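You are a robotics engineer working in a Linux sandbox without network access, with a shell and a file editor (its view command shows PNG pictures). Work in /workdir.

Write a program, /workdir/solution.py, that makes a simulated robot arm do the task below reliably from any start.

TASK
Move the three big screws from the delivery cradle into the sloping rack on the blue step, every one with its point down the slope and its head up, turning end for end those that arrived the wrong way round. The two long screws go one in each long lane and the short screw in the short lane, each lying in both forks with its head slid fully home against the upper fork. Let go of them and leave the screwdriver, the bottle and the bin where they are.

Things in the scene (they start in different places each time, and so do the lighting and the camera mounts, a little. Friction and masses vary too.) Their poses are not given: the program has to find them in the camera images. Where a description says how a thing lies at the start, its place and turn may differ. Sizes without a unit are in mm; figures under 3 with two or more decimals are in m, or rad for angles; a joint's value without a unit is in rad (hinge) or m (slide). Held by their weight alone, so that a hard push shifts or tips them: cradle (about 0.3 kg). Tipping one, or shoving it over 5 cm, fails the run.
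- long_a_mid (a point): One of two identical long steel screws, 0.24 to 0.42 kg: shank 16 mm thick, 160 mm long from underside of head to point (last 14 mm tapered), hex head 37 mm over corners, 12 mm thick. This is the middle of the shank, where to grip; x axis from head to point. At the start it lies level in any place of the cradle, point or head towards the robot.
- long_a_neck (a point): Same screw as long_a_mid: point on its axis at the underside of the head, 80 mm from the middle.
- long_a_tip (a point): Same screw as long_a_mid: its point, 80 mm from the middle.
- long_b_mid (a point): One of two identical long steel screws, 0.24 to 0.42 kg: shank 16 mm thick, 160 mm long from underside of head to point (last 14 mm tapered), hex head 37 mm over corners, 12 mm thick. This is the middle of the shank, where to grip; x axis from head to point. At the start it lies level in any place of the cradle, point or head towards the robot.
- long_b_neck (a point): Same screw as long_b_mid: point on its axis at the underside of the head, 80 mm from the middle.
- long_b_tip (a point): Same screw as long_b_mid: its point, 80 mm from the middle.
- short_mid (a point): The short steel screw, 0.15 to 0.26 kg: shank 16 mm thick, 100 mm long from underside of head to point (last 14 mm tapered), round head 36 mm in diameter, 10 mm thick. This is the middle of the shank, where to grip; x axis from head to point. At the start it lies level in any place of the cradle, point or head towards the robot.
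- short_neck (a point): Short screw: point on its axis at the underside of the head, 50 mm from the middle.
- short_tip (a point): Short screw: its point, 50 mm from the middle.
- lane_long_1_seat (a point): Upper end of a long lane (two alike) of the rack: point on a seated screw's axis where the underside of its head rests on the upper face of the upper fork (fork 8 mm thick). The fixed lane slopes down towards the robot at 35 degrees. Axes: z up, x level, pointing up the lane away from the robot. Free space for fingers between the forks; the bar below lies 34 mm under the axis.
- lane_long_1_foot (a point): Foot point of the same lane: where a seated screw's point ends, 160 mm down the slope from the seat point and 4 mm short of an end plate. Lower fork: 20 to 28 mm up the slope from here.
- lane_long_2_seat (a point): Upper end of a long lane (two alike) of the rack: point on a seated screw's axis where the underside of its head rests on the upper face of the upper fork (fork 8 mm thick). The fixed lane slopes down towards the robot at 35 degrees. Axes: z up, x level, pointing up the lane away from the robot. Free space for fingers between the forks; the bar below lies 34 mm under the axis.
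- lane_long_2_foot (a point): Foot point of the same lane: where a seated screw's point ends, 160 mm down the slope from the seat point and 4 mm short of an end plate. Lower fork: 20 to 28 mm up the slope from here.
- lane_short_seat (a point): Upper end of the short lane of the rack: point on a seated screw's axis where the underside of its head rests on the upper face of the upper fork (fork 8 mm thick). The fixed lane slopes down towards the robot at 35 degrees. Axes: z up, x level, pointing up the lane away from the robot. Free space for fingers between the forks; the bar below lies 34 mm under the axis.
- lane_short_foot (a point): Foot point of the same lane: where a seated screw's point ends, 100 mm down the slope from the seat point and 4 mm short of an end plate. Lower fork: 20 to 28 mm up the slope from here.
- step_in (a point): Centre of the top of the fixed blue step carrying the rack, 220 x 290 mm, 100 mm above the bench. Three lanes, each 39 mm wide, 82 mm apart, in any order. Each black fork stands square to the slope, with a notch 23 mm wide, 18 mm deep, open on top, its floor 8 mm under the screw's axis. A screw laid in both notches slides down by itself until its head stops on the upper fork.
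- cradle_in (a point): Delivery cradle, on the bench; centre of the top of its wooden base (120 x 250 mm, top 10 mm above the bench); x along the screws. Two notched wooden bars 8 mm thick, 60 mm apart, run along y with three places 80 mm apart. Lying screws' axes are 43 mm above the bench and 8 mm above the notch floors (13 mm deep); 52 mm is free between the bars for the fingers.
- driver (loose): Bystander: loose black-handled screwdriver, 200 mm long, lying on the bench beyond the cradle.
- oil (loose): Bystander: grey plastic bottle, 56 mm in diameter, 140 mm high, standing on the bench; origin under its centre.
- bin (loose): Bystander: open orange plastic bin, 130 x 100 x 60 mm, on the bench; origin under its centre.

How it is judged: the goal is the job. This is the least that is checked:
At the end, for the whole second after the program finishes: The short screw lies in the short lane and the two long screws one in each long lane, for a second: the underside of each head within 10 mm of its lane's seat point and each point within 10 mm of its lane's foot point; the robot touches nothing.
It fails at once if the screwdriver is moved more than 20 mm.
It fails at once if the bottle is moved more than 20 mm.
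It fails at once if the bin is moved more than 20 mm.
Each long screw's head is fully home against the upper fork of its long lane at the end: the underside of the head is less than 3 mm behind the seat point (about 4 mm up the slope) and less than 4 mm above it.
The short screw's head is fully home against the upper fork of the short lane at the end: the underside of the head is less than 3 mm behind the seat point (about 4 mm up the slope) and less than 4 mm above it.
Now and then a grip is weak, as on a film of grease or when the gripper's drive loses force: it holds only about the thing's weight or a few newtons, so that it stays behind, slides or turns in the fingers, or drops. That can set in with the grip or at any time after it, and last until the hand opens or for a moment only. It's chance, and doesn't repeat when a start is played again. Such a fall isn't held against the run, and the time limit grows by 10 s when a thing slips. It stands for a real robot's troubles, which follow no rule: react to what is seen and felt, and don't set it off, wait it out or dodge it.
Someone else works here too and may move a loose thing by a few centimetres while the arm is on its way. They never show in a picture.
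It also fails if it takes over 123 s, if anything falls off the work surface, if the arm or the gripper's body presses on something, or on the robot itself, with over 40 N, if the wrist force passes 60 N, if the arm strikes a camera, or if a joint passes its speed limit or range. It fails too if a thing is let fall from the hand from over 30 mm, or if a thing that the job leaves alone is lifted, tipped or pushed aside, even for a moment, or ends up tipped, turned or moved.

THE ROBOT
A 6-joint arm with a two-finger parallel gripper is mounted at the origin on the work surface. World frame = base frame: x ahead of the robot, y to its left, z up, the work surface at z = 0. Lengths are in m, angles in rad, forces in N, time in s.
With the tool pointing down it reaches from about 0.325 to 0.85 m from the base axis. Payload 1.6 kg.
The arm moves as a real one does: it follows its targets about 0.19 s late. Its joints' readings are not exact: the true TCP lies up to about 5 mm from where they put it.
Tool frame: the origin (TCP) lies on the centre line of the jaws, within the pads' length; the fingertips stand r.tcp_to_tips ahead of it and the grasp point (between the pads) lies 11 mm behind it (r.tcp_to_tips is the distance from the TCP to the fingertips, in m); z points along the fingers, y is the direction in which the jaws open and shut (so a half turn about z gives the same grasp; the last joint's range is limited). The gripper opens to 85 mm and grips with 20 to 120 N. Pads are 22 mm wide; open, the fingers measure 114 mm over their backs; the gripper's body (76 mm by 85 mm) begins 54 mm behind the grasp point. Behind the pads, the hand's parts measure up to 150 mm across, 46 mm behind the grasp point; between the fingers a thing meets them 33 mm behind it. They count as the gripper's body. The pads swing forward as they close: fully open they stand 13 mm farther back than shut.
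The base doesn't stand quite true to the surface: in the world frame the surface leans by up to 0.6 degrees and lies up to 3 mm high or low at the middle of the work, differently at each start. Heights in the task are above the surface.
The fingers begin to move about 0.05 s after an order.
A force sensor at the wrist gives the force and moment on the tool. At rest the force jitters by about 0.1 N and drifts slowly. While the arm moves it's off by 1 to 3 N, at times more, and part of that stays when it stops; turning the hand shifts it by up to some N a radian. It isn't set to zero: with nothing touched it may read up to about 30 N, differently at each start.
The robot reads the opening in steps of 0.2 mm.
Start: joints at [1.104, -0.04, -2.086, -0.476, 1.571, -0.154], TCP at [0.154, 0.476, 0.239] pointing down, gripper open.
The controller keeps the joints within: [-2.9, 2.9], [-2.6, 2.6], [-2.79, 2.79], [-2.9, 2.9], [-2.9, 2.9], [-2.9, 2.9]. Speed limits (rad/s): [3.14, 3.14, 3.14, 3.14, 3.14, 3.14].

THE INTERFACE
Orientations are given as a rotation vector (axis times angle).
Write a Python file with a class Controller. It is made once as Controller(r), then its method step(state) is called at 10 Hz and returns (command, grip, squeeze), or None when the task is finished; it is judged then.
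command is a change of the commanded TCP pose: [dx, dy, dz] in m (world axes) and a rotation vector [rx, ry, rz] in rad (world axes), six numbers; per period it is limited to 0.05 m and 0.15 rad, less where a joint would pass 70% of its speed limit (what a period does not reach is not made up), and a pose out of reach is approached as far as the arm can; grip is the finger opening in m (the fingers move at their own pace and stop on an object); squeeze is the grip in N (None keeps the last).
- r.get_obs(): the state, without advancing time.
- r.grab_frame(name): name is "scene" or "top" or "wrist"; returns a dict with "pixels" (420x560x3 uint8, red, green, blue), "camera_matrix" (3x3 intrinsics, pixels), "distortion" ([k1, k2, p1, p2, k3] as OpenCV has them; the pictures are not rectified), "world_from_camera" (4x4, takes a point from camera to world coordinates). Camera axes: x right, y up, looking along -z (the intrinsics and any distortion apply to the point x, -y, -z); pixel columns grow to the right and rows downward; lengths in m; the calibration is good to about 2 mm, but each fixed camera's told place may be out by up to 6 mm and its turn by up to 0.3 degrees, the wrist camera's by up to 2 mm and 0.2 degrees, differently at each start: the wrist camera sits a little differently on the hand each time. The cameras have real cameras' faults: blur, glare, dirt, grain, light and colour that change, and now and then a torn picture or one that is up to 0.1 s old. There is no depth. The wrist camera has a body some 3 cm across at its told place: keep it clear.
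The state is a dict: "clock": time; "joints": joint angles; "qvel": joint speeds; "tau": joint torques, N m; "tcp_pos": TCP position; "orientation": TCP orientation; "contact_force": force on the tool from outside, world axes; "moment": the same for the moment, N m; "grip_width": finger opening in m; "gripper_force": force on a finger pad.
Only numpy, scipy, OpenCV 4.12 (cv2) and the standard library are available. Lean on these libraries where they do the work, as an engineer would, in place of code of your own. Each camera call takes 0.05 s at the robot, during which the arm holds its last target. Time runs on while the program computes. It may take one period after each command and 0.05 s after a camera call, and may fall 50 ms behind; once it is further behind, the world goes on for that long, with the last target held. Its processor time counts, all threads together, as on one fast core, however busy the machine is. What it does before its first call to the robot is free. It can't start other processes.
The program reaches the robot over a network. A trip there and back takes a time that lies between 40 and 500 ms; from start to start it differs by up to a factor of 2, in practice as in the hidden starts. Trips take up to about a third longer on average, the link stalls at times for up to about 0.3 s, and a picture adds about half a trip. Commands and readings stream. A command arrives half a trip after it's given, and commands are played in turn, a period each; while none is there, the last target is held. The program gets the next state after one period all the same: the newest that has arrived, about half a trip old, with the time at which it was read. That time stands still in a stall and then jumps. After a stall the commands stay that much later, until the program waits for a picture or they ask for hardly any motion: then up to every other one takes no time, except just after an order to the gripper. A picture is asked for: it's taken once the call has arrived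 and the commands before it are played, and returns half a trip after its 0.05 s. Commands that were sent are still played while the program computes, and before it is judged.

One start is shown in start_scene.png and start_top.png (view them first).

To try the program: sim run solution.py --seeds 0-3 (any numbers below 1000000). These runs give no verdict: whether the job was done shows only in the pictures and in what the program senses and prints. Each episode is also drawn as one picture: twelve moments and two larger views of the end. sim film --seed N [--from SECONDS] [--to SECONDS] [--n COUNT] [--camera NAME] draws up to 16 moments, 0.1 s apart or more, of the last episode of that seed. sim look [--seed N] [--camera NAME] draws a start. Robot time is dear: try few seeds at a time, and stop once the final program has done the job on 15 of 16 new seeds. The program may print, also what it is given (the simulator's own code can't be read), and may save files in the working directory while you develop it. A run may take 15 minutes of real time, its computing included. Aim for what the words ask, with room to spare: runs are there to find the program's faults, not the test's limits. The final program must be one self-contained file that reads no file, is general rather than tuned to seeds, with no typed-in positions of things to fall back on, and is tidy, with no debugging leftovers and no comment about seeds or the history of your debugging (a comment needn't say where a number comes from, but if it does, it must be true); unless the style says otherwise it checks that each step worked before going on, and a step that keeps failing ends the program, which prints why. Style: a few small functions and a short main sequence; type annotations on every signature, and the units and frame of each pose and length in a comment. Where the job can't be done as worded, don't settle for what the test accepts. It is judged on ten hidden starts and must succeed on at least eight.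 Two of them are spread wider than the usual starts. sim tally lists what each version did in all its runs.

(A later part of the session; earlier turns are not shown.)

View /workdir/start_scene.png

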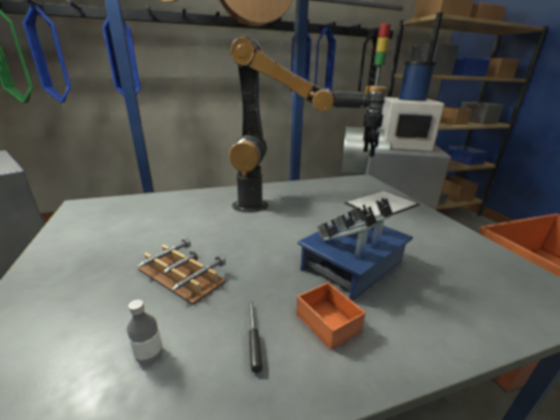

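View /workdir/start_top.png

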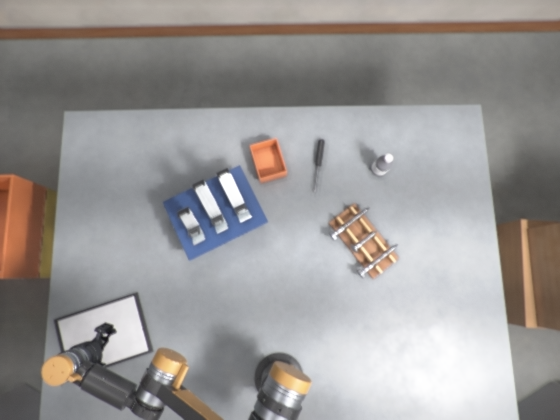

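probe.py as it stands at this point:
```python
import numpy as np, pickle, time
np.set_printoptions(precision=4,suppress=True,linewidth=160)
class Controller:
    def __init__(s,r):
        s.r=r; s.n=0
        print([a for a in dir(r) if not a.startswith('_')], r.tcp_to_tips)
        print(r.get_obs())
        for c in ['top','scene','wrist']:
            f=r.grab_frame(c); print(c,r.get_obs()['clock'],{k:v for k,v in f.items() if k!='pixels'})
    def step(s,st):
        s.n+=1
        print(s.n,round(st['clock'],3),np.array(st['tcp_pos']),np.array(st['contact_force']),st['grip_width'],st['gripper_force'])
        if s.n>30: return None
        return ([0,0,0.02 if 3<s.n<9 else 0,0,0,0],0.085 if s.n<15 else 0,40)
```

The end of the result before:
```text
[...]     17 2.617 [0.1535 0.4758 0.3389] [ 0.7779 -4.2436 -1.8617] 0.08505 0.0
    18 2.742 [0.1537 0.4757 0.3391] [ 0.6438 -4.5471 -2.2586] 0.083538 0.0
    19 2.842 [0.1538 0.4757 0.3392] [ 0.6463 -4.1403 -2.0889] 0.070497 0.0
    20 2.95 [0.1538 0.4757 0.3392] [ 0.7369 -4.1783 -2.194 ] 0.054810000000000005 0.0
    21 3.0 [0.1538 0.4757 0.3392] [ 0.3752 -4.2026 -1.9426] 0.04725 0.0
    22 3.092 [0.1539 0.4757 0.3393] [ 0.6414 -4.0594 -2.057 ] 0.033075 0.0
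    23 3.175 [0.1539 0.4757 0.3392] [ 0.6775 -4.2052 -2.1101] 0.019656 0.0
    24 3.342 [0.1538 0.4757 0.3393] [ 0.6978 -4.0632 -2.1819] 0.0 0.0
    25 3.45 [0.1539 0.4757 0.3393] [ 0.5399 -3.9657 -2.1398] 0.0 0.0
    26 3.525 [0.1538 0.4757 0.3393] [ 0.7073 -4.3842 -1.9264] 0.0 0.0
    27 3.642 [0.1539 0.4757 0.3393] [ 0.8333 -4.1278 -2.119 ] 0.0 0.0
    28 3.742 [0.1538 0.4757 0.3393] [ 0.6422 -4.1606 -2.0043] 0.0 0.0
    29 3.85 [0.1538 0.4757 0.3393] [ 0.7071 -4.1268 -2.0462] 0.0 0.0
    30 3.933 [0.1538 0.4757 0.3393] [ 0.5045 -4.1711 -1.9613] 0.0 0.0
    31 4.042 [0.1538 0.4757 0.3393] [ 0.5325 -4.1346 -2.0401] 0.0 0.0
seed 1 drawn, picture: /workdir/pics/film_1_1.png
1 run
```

```bash
cd /workdir; cat > probe.py <<'E'
import numpy as np, pickle, time, cv2, os
from scipy.spatial.transform import Rotation as Ro
np.set_printoptions(precision=4,suppress=True,linewidth=160)
def back(f,uv,z):
    p=cv2.undistortPoints(np.float64(uv).reshape(-1,1,2),f['camera_matrix'],f['distortion']).reshape(-1,2)
    T=f['world_from_camera']; d=np.c_[p[:,0],-p[:,1],-np.ones(len(p))]@T[:3,:3].T
    return T[:3,3]+d*((z-T[2,3])/d[:,2])[:,None]
def rect(f,m,z,ok):
    m=cv2.morphologyEx(m.astype(np.uint8),cv2.MORPH_CLOSE,np.ones((7,7)))
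    best=None
    for c in cv2.findContours(m,cv2.RETR_EXTERNAL,cv2.CHAIN_APPROX_NONE)[0]:
        if len(c)<40: continue
        P=back(f,c[:,0],z)[:,:2]; (x,y),(w,h),a=cv2.minAreaRect(np.float32(P))
        if w>h: w,h,a=h,w,a+90
        a=(a+90)%180-90
        e=abs(w-ok[0])+abs(h-ok[1])
        if abs(y)<.6 and .25<x<.9 and (best is None or e<best[0]): best=(e,x,y,np.radians(a))
    return best[1:]
def tool(yaw,pitch=0,roll=0): return Ro.from_euler('ZYX',[yaw,-pitch,roll])*Ro.from_euler('x',np.pi)
class Controller:
    def __init__(s,r):
        s.r=r; s.log=[]; s.fr=[]; s.g=s.main(); s.w=0.085
    def step(s,st):
        s.st=st; s.log.append(st)
        return next(s.g,None)
    def move(s,p,R,v=.35):
        p=np.array(p,float); dr=(R*s.R.inv()).as_rotvec(); dp=p-s.p
        n=int(max(np.linalg.norm(dp)/v,np.linalg.norm(dr)/.8)*10+3)
        u=np.linspace(0,1,n+1); u=u*u*(3-2*u)
        for d in np.diff(u): yield (np.r_[dp*d,dr*d],s.w,60)
        s.p,s.R=p,R
        for i in range(4): yield (np.zeros(6),s.w,60)
    def snap(s,c,tag):
        f=s.r.grab_frame(c); f['tag']=tag; f['st']=s.r.get_obs(); s.fr.append(f)
        if c=='wrist': print(tag,f['st']['clock'],f['st']['joints'],f['st']['tcp_pos']-s.p,f['st']['contact_force'])
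        return f
    def main(s):
        s.p=np.array(s.st['tcp_pos']); s.R=Ro.from_rotvec(s.st['orientation'])
        f=s.snap('top','top'); s.snap('scene','scene'); s.snap('wrist','w0')
        I=cv2.GaussianBlur(f['pixels'],(0,0),1).astype(float); r,g,b=I.transpose(2,0,1)
        sx,sy,sa=rect(f,(b-r)/(b+r+10)>.2,.1,(.22,.29)); cx,cy,ca=rect(f,(r-b)/(b+r+10)>.15,.02,(.12,.25))
        print('step',sx,sy,sa,'cradle',cx,cy,ca)
        ex=np.array([np.cos(sa),np.sin(sa),0]); ey=np.array([-ex[1],ex[0],0]); S=np.array([sx,sy,0])
        yield from s.move(s.p+[0,0,.12],s.R)
        yield from s.move(S-.03*ex+[0,0,.40],tool(sa)); s.snap('wrist','rack_hi')
        yield from s.move(S-.12*ex+[0,0,.33],tool(sa,.61)); s.snap('wrist','rack_tilt')
        s.w=.03
        for k in (1,0,-1):
            yield from s.move(S-.06*ex+.082*k*ey+[0,0,.28],tool(sa,.61)); s.snap('wrist',f'lane{k}')
        yield from s.move(S-.06*ex+[0,0,.33],tool(sa,.3,.3)); s.snap('wrist',f'rack_roll')
        s.w=.085
        ex=np.array([np.cos(ca),np.sin(ca),0]); ey=np.array([-ex[1],ex[0],0]); S=np.array([cx,cy,0])
        yield from s.move(S-.02*ex+[0,0,.30],tool(ca)); s.snap('wrist','cr_hi')
        yield from s.move(S-.03*ex+[0,0,.2],tool(ca)); s.snap('wrist','cr_mid')
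        yield from s.move(S-.04*ex-.03*ey+[0,0,.13],tool(ca)); s.snap('wrist','cr_lo')
        yield from s.move(S+[0,0,.2],tool(ca-1.57)); s.snap('wrist','cr_side')
        s.snap('top','top2'); s.snap('scene','scene2')
        pickle.dump((s.fr,s.log),open(f'/workdir/d/p{len(os.listdir("/workdir/d"))}_{int(sx*1e4)}.pkl','wb'))
E
sim run probe.py --seeds 1-3; ls d
```

```text
seed 1: ran (22.37 s)
  peaks (forces smoothed over 0.04 s; joint_speed as a share of its limit): {'wrist_N': 1.42, 'joint_speed': 0.52}
  printed:
    w0 1.025 [ 1.1053 -0.0398 -2.0863 -0.4734  1.5725 -0.1538] [0. 0. 0.] [ 0.5371 -4.3595 -2.1427]
    step 0.5575112104415894 0.21233786642551422 -0.10110877499762133 cradle 0.5721798539161682 -0.13846664130687714 0.21561629626883802
    rack_hi 4.8417 [ 0.2539  0.051  -1.5086  0.0099  1.5679  0.3556] [0.0009 0.0003 0.0005] [-0.1722 -4.3655 -2.0758]
    rack_tilt 6.6917 [ 0.4479 -0.1707 -2.3771 -1.1745  1.2651  0.4659] [0.0013 0.0002 0.0008] [-0.3272 -4.1896 -2.0338]
    lane1 8.0667 [ 0.5275  0.2051 -2.1709 -1.3204  1.2244  0.5383] [ 0.0008 -0.0001  0.0006] [-0.3968 -4.1252 -2.3391]
    lane0 9.4417 [ 0.3773  0.1064 -2.3256 -1.4178  1.3014  0.4025] [0.0011 0.0004 0.0005] [-0.5926 -4.1875 -2.3007]
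    lane-1 10.775 [ 0.1927  0.0194 -2.4487 -1.4884  1.4018  0.2438] [0.0011 0.0003 0.0005] [-0.3021 -4.2392 -2.4721]
    rack_roll 12.4167 [ 0.1924 -0.1088 -2.1549 -0.8483  1.7703  0.2872] [0.001  0.     0.0003] [-0.2628 -4.7249 -2.1345]
    cr_hi 14.5333 [-0.386   0.0889 -1.7634 -0.2847  1.5706 -0.6007] [0.0011 0.0004 0.0007] [-0.133  -4.4405 -2.0217]
    cr_mid 15.9083 [-0.3964  0.186  -1.9723 -0.5908  1.57   -0.6109] [ 0.0012 -0.      0.0009] [-0.073  -4.117  -2.0365]
    cr_lo 17.1667 [-0.45    0.3337 -2.0375 -0.8037  1.5701 -0.6645] [0.0012 0.0001 0.0008] [-0.0863 -4.616  -1.9862]
    cr_side 20.2167 [-0.3661  0.2532 -1.8854 -0.5669  1.5681  0.9897] [0.001  0.0001 0.0003] [-0.4328 -3.3077 -2.0163]
seed 2: ran (24.52 s)
  peaks (forces smoothed over 0.04 s; joint_speed as a share of its limit): {'wrist_N': 1.49, 'joint_speed': 0.57}
  printed:
    w0 1.4167 [ 1.1043 -0.0398 -2.0887 -0.4734  1.5702 -0.1538] [ 0. -0.  0.] [ 0.0417 -1.6886 -6.7006]
    step 0.6395556926727295 0.12090437114238739 -0.18398781285948676 cradle 0.5667505264282227 -0.16360075771808624 -0.18510980262673715
    rack_hi 5.4833 [ 0.0855  0.1956 -1.3435  0.0271  1.5691  0.2675] [0.0002 0.0024 0.0018] [-0.6655 -1.5247 -6.6877]
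    rack_tilt 7.4333 [ 0.2165 -0.0304 -2.2768 -1.2524  1.3443  0.3334] [0.0007 0.0012 0.002 ] [-0.5822 -1.9307 -6.5558]
    lane1 8.9917 [ 0.3169  0.3055 -2.0569 -1.3461  1.29    0.4207] [0.0005 0.0012 0.0018] [-0.6465 -1.8392 -6.578 ]
    lane0 10.5 [ 0.1703  0.2263 -2.1914 -1.4321  1.3704  0.2918] [0.0003 0.0025 0.0017] [-0.5768 -1.8729 -6.6287]
    lane-1 11.9833 [-0.0012  0.163  -2.2913 -1.4905  1.467   0.1483] [0.0005 0.0025 0.0017] [-0.4788 -1.8511 -6.4835]
    rack_roll 13.8083 [ 0.011   0.035  -2.0037 -0.8235  1.8069  0.1928] [0.0005 0.0012 0.0015] [-0.5934 -1.759  -6.5614]
    cr_hi 15.8917 [-0.4151  0.083  -1.7676 -0.2845  1.5719 -0.2319] [0.0008 0.0024 0.0017] [-0.5017 -1.8207 -6.4878]
    cr_mid 17.4083 [-0.4213  0.1769 -1.9807 -0.592   1.5719 -0.236 ] [0.0007 0.0012 0.002 ] [-0.6285 -1.5738 -6.7027]
    cr_lo 18.8417 [-0.4769  0.2998 -2.0845 -0.8185  1.5737 -0.2933] [0.0011 0.0024 0.0019] [-0.2733 -1.7663 -6.6348]
    cr_side 22.05 [-0.4073  0.252  -1.8839 -0.5658  1.5663  1.3481] [0.0005 0.0013 0.0015] [-0.388  -1.8249 -6.6646]
seed 3: ran (21.8 s)
  peaks (forces smoothed over 0.04 s; joint_speed as a share of its limit): {'wrist_N': 1.86, 'joint_speed': 0.53}
  printed:
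    w0 0.9 [ 1.103  -0.0398 -2.0863 -0.4734  1.5695 -0.1538] [0. 0. 0.] [2.1253 0.1309 0.3205]
    step 0.4708576798439026 0.13314999639987946 0.344365104758767 cradle 0.5512996912002563 -0.22958369553089142 -0.38871006585994894
    rack_hi 4.3583 [ 0.1051 -0.2604 -1.7861  0.0432  1.572  -0.2409] [-0.0008  0.0009  0.0004] [ 2.2155 -0.4118  0.1471]
    rack_tilt 6.175 [-0.1043 -0.808  -2.6751 -0.8609  1.8237 -0.3765] [-0.0005  0.0008  0.0009] [ 2.2189 -0.2509  0.2724]
    lane1 7.575 [ 0.2529 -0.253  -2.6835 -1.4697  1.6243 -0.0763] [-0.0007  0.0006  0.0003] [ 2.0826 -0.2556  0.0438]
    lane0 8.8833 [-0.0152 -0.2976 -2.6873 -1.4004  1.7751 -0.2995] [-0.0006  0.0009  0.0004] [ 1.9586 -0.3119  0.0329]
    lane-1 10.1667 [-0.2531 -0.2824 -2.6382 -1.311   1.901  -0.5093] [-0.0006  0.0009  0.0006] [ 2.3638 -0.1971  0.1539]
    rack_roll 11.8083 [-0.1154 -0.4679 -2.2537 -0.3499  1.9734 -0.4789] [-0.0006  0.0007  0.0004] [ 2.0359 -0.1272 -0.2152]
    cr_hi 14.025 [-0.5267  0.1014 -1.7494 -0.2826  1.5721 -0.1402] [-0.0004  0.0014  0.0006] [ 1.8335 -0.4469  0.1625]
    cr_mid 15.3917 [-0.5302  0.1947 -1.9613 -0.588   1.5721 -0.1424] [-0.0004  0.0007  0.0008] [ 2.248  -0.2963  0.205 ]
    cr_lo 16.7333 [-0.5847  0.3097 -2.0732 -0.8147  1.5746 -0.1988] [0.0002 0.002  0.0007] [ 2.0662 -0.5613 -0.1641]
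    cr_side 19.7167 [-0.5218  0.269  -1.8656 -0.5647  1.5685  1.4358] [-0.0006  0.0007  0.0003] [ 2.1463 -0.2529  0.0815]
seed 1 drawn, picture: /workdir/pics/film_4_1.png
seed 2 drawn, picture: /workdir/pics/film_4_2.png
seed 3 drawn, picture: /workdir/pics/film_4_3.png
3 run
p0_4708.pkl
p1_5575.pkl
p2_6395.pkl
```

```bash
cd /workdir; python3 -c "
import cv2,numpy as np,pickle,glob
for i,p in enumerate(sorted(glob.glob('d/p*.pkl'))):
    fr,log=pickle.load(open(p,'rb'))
    im=[f['pixels'][...,::-1] for f in fr[3:]]
    cv2.imwrite(f'm{i}.png',np.vstack([np.hstack(im[k:k+3]) for k in (0,3,6,9)]))"
```

View /workdir/m0.png

View /workdir/m1.png

View /workdir/m2.png

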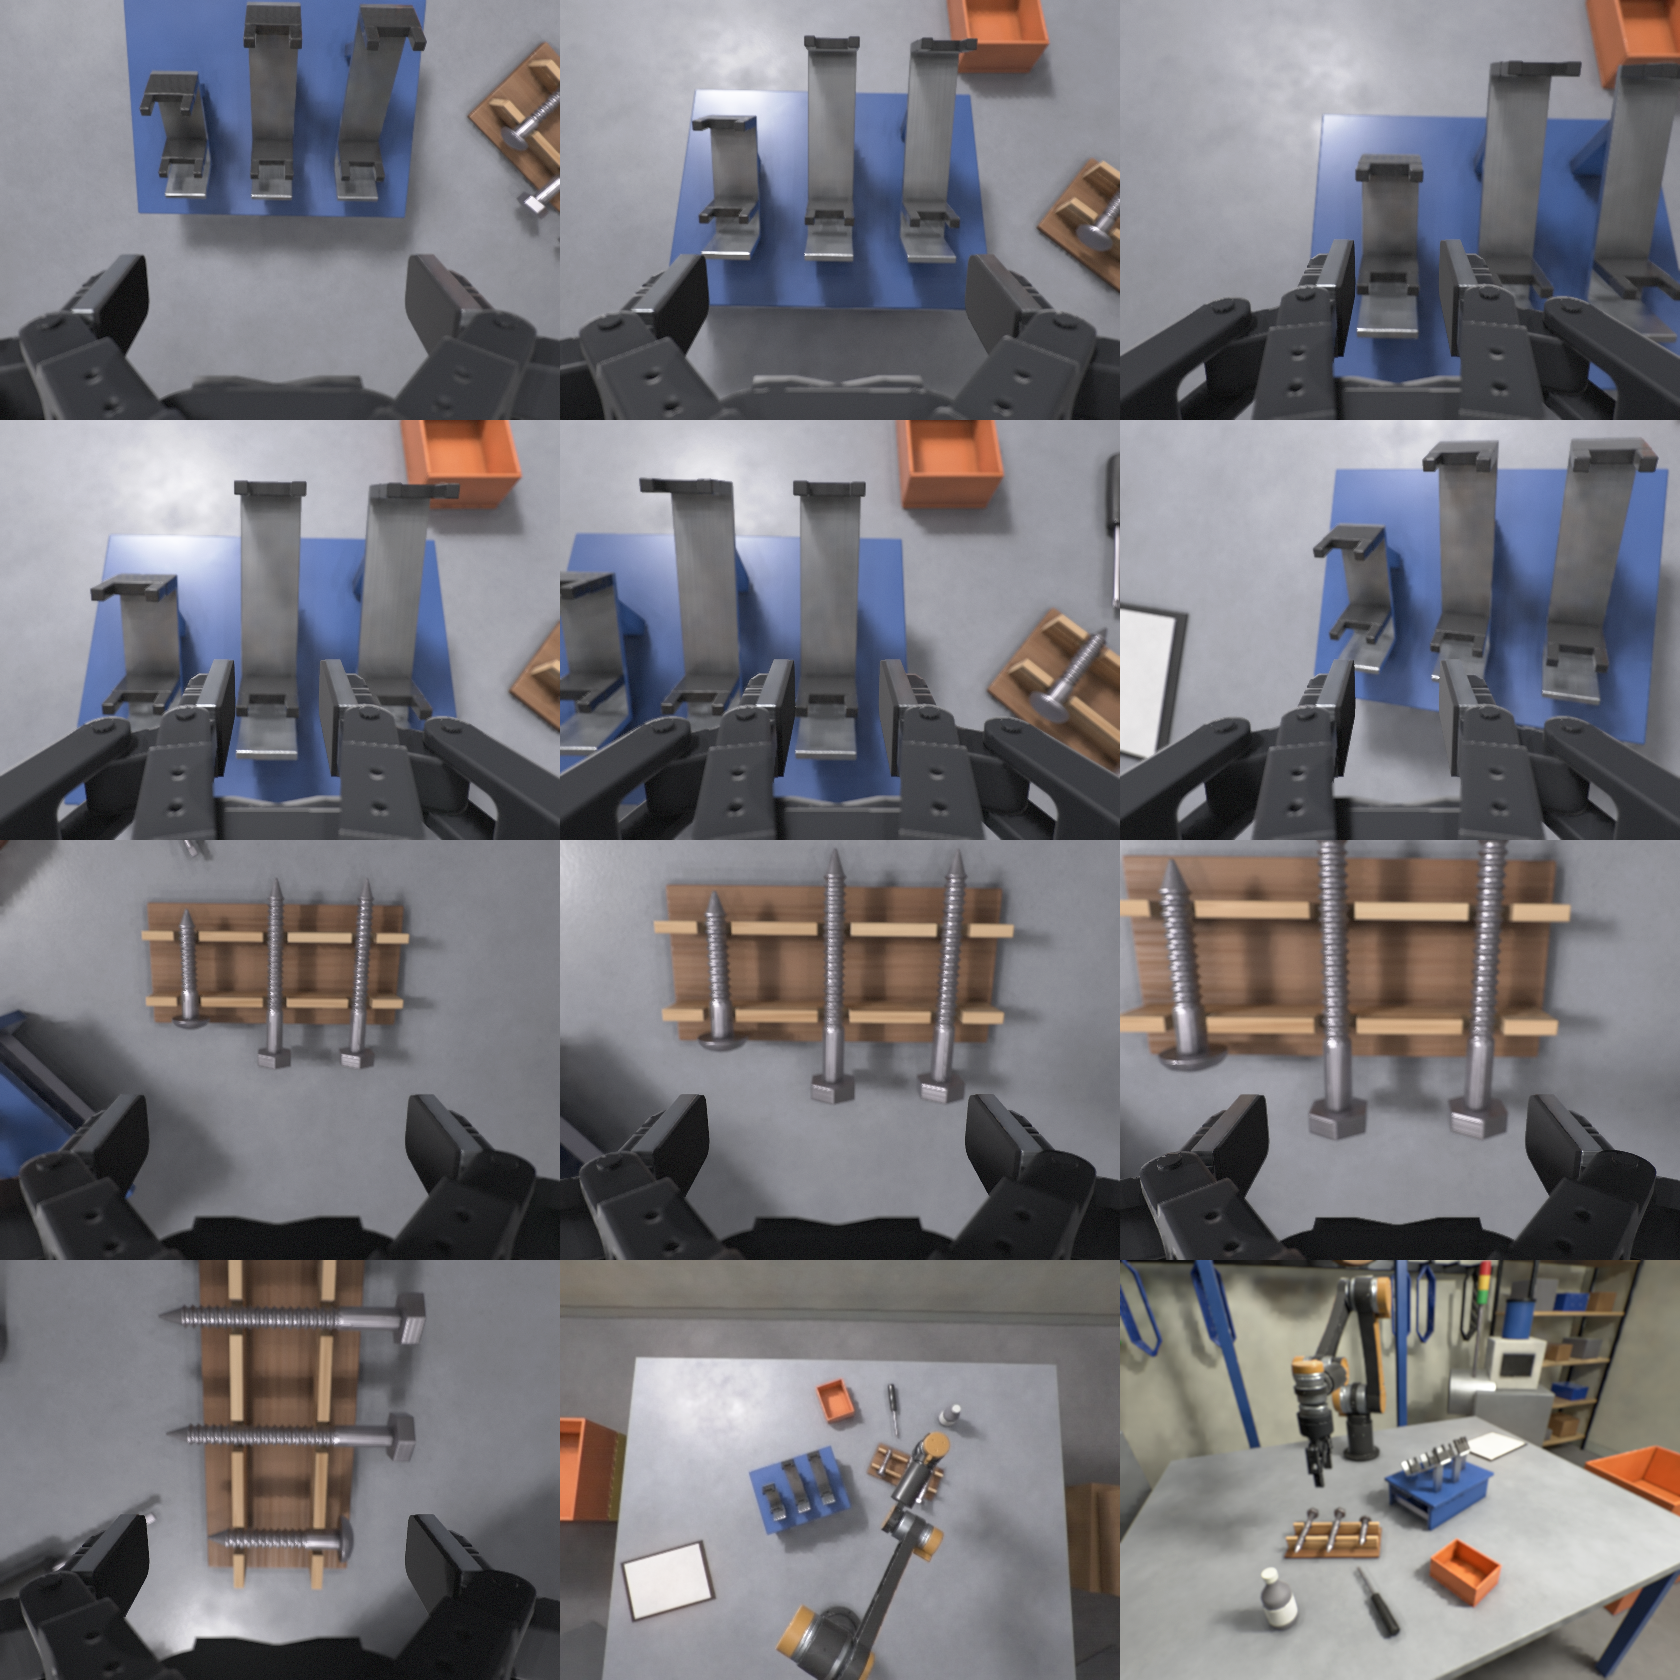

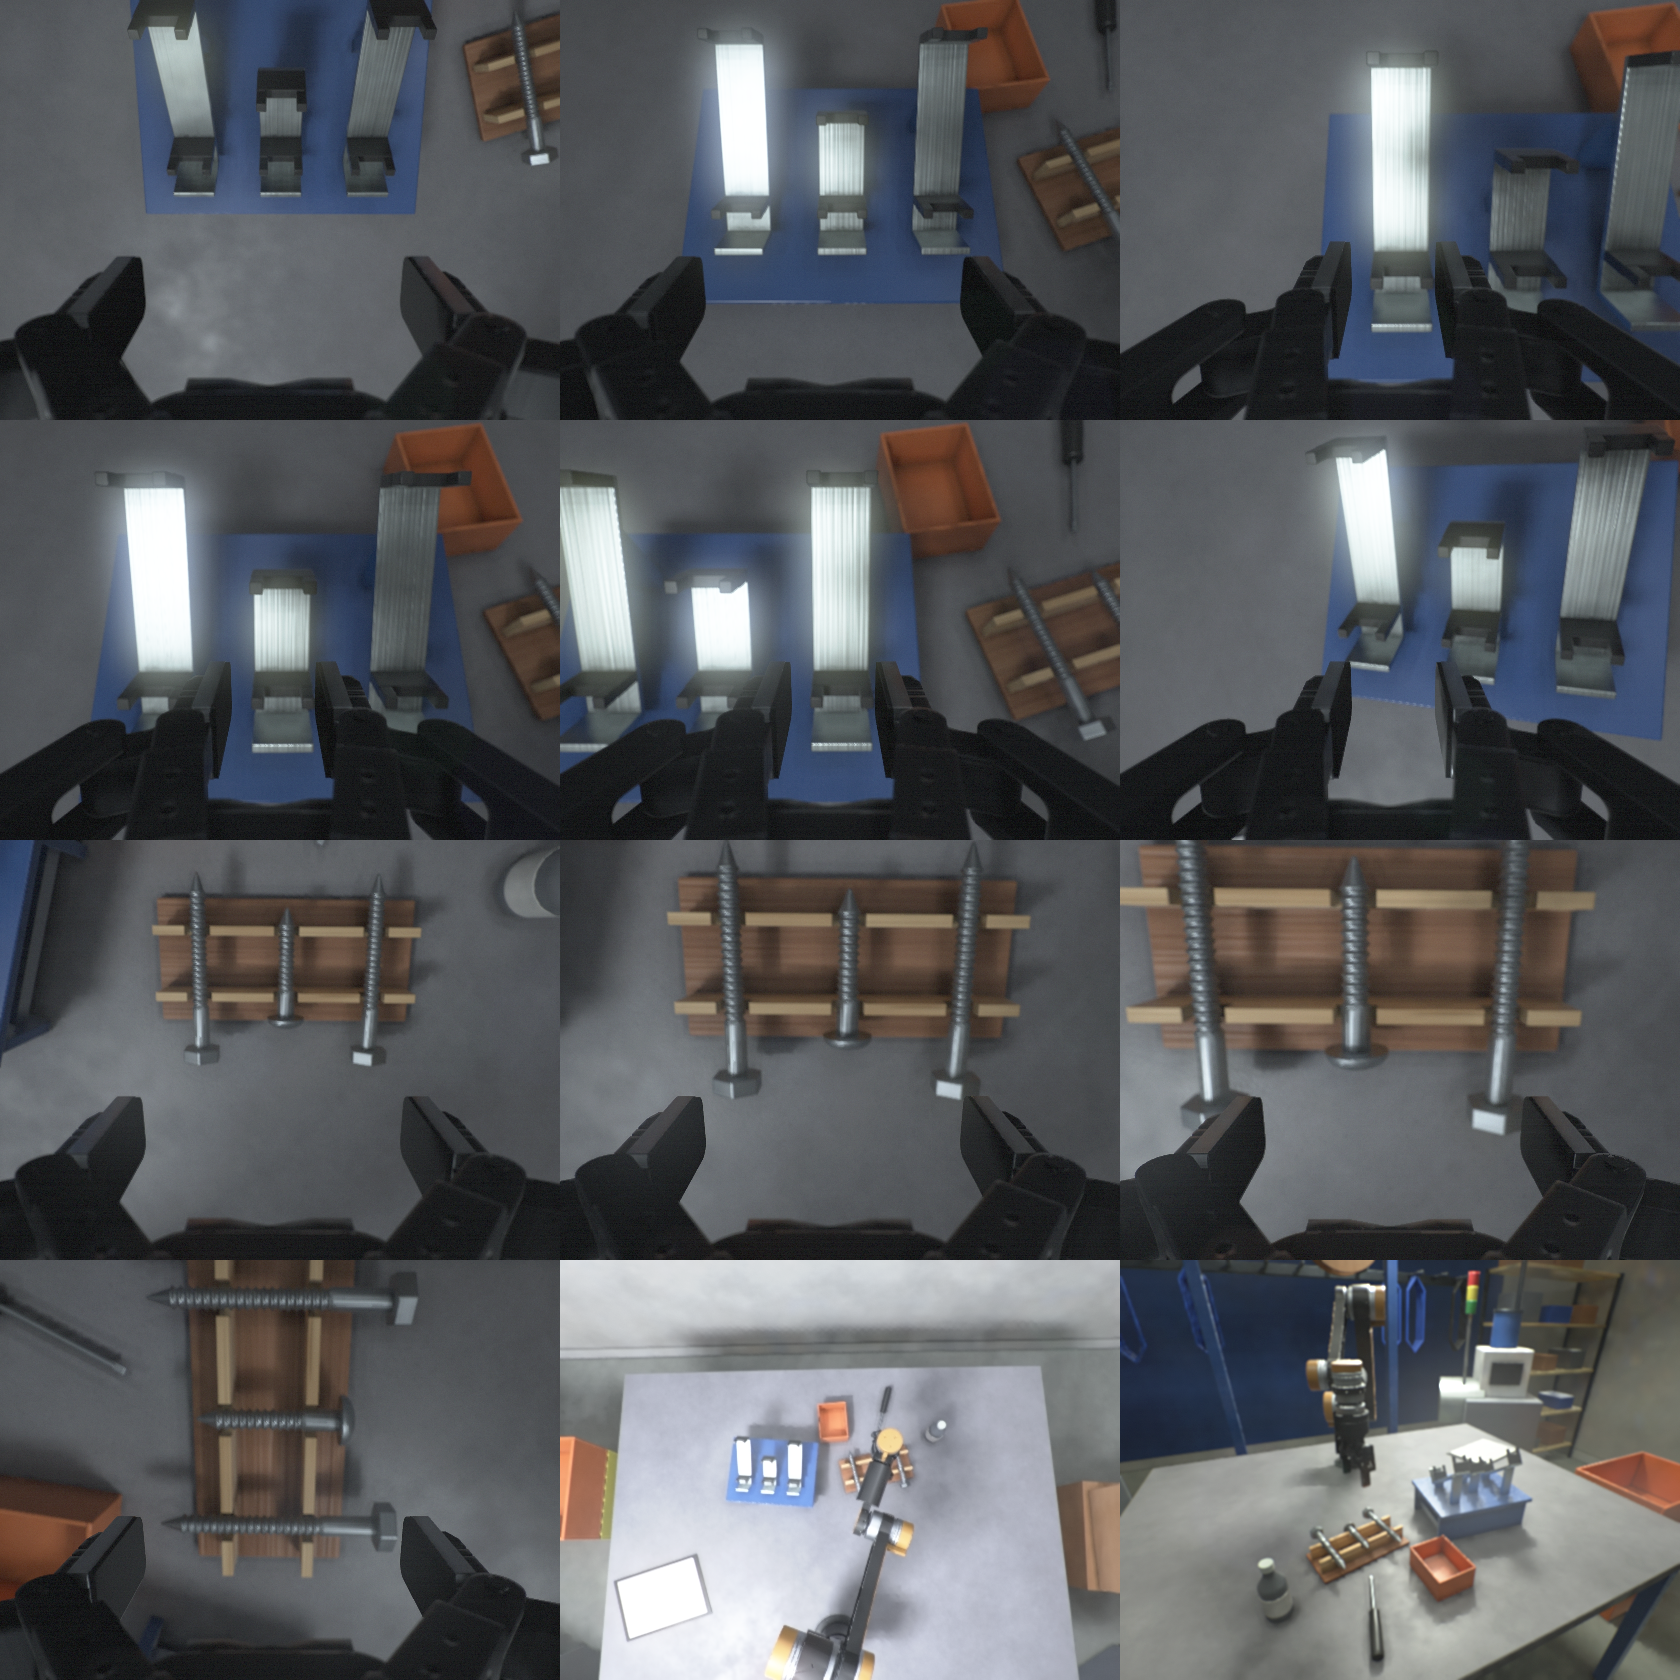

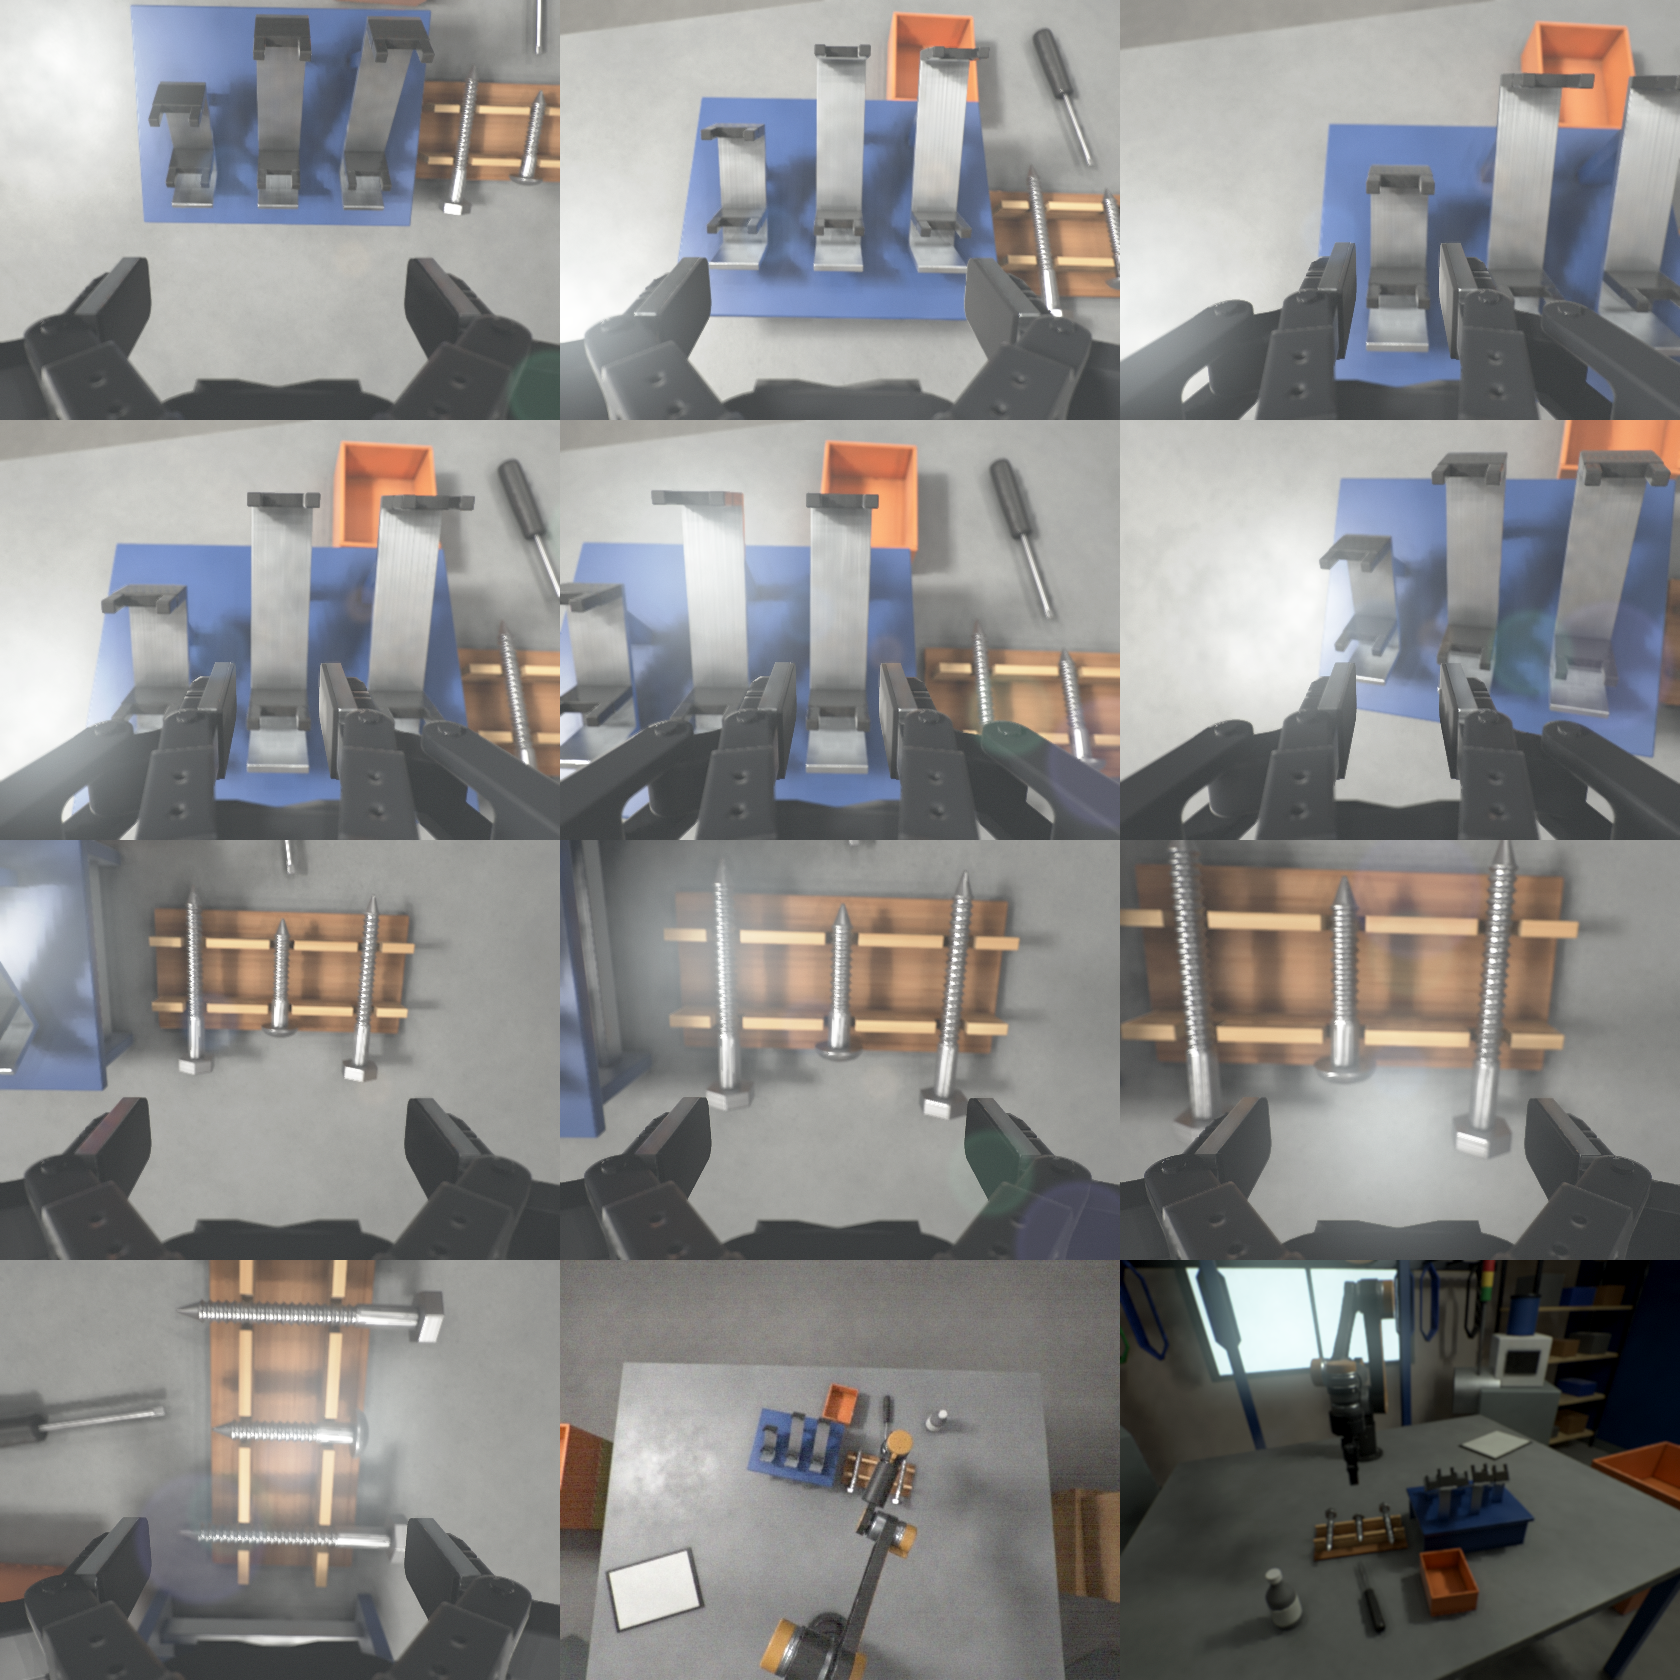

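```bash
cd /workdir; cat > kin.py <<'E'
import numpy as np,pickle,glob
from scipy.spatial.transform import Rotation as Ro
from scipy.optimize import least_squares
np.set_printoptions(precision=4,suppress=True,linewidth=160)
for p in sorted(glob.glob('d/p*.pkl')):
    fr,log=pickle.load(open(p,'rb'))
    Q=np.array([s['joints'] for s in log]);P=np.array([s['tcp_pos'] for s in log]);R=Ro.from_rotvec([s['orientation'] for s in log])
    a=Q[:,1];b=a-Q[:,2];c=b+Q[:,3]
    R1=Ro.from_euler('z',Q[:,0]); R4=R1*Ro.from_euler('y',c-np.pi/2)
    for sg in (1,-1):
        Rm=R4*Ro.from_euler('x',sg*(Q[:,4]-np.pi/2)+np.pi)*Ro.from_euler('z',Q[:,5])
        print(sg,(Rm.inv()*R).magnitude().max())
    z=R.as_matrix()[:,:,2]
    def f(x):
        L=np.c_[x[1]*np.sin(a)+x[2]*np.sin(b)+x[3]*np.sin(c)+x[6],x[4]+0*a,x[0]+x[1]*np.cos(a)+x[2]*np.cos(b)+x[3]*np.cos(c)]
        return (R1.apply(L)+x[5]*z-P).ravel()
    s=least_squares(f,np.ones(7)*.1);print(s.x,np.abs(s.fun).max())
    for f in fr:
        if f['tag'] in('w0','lane0','cr_mid','cr_side'):
            T=np.eye(4);T[:3,:3]=Ro.from_rotvec(f['st']['orientation']).as_matrix();T[:3,3]=f['st']['tcp_pos']
            X=np.linalg.inv(T)@f['world_from_camera'];print(f['tag'],X[:3,3],Ro.from_matrix(X[:3,:3]).as_euler('ZYX',degrees=True),f['camera_matrix'][[0,0,1],[0,2,2]],f['distortion'])
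E
python3 kin.py; python3 -c "
import cv2,numpy as np,pickle,glob
fr,log=pickle.load(open('d/p0_4708.pkl','rb'))
cv2.imwrite('m.png',np.vstack([np.hstack([cv2.resize(fr[i]['pixels'][:320,100:500,::-1],None,fx=2.3,fy=2.3,interpolation=cv2.INTER_CUBIC) for i in k]) for k in ((3,8),(10,12))]))"
```

View /workdir/m.png

```text
1 3.137496379230811e-13
-1 0.8053203715370499
[0.2438 0.3672 0.3435 0.2033 0.0766 0.2141 0.    ] 1.7958168285758802e-10
w0 [ 0.0642 -0.0008 -0.1347] [ 89.9923   0.0163 165.059 ] [428.3912 276.7963 189.9787] [0. 0. 0. 0. 0.]
lane0 [ 0.0642 -0.001  -0.1346] [ 90.0225   0.0437 165.0533] [428.3912 276.7963 189.9787] [0. 0. 0. 0. 0.]
cr_mid [ 0.0643 -0.0008 -0.135 ] [ 89.9989   0.0146 165.0739] [428.3912 276.7963 189.9787] [0. 0. 0. 0. 0.]
cr_side [ 0.0644 -0.0008 -0.1344] [ 89.9766   0.0379 165.0541] [428.3912 276.7963 189.9787] [0. 0. 0. 0. 0.]
1 3.13860202394408e-13
-1 0.6929089902515012
[0.2438 0.3672 0.3435 0.2033 0.0766 0.2141 0.    ] 2.498001805406602e-16
w0 [ 0.0642 -0.0008 -0.1347] [ 89.9921   0.0181 165.0589] [428.3912 276.7963 189.9787] [0. 0. 0. 0. 0.]
lane0 [ 0.0644 -0.0009 -0.1345] [ 90.0295   0.0399 165.061 ] [428.3912 276.7963 189.9787] [0. 0. 0. 0. 0.]
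cr_mid [ 0.0644 -0.0007 -0.1354] [ 89.9951   0.0241 165.0704] [428.3912 276.7963 189.9787] [0. 0. 0. 0. 0.]
cr_side [ 0.0643 -0.0007 -0.1343] [ 89.9883   0.0336 165.0341] [428.3912 276.7963 189.9787] [0. 0. 0. 0. 0.]
1 3.137515140260374e-13
-1 0.5615757880553514
[0.2438 0.3672 0.3435 0.2033 0.0766 0.2141 0.    ] 1.974966856721494e-10
w0 [ 0.0642 -0.0008 -0.1347] [ 89.9923   0.0187 165.0594] [428.3912 276.7963 189.9787] [0. 0. 0. 0. 0.]
lane0 [ 0.0647 -0.0002 -0.1343] [ 90.1074   0.0959 165.0581] [428.3912 276.7963 189.9787] [0. 0. 0. 0. 0.]
cr_mid [ 0.0644 -0.0008 -0.1354] [ 89.9932   0.0184 165.0783] [428.3912 276.7963 189.9787] [0. 0. 0. 0. 0.]
cr_side [ 0.0644 -0.0008 -0.1342] [ 89.9653   0.0522 165.0402] [428.3912 276.7963 189.9787] [0. 0. 0. 0. 0.]
```

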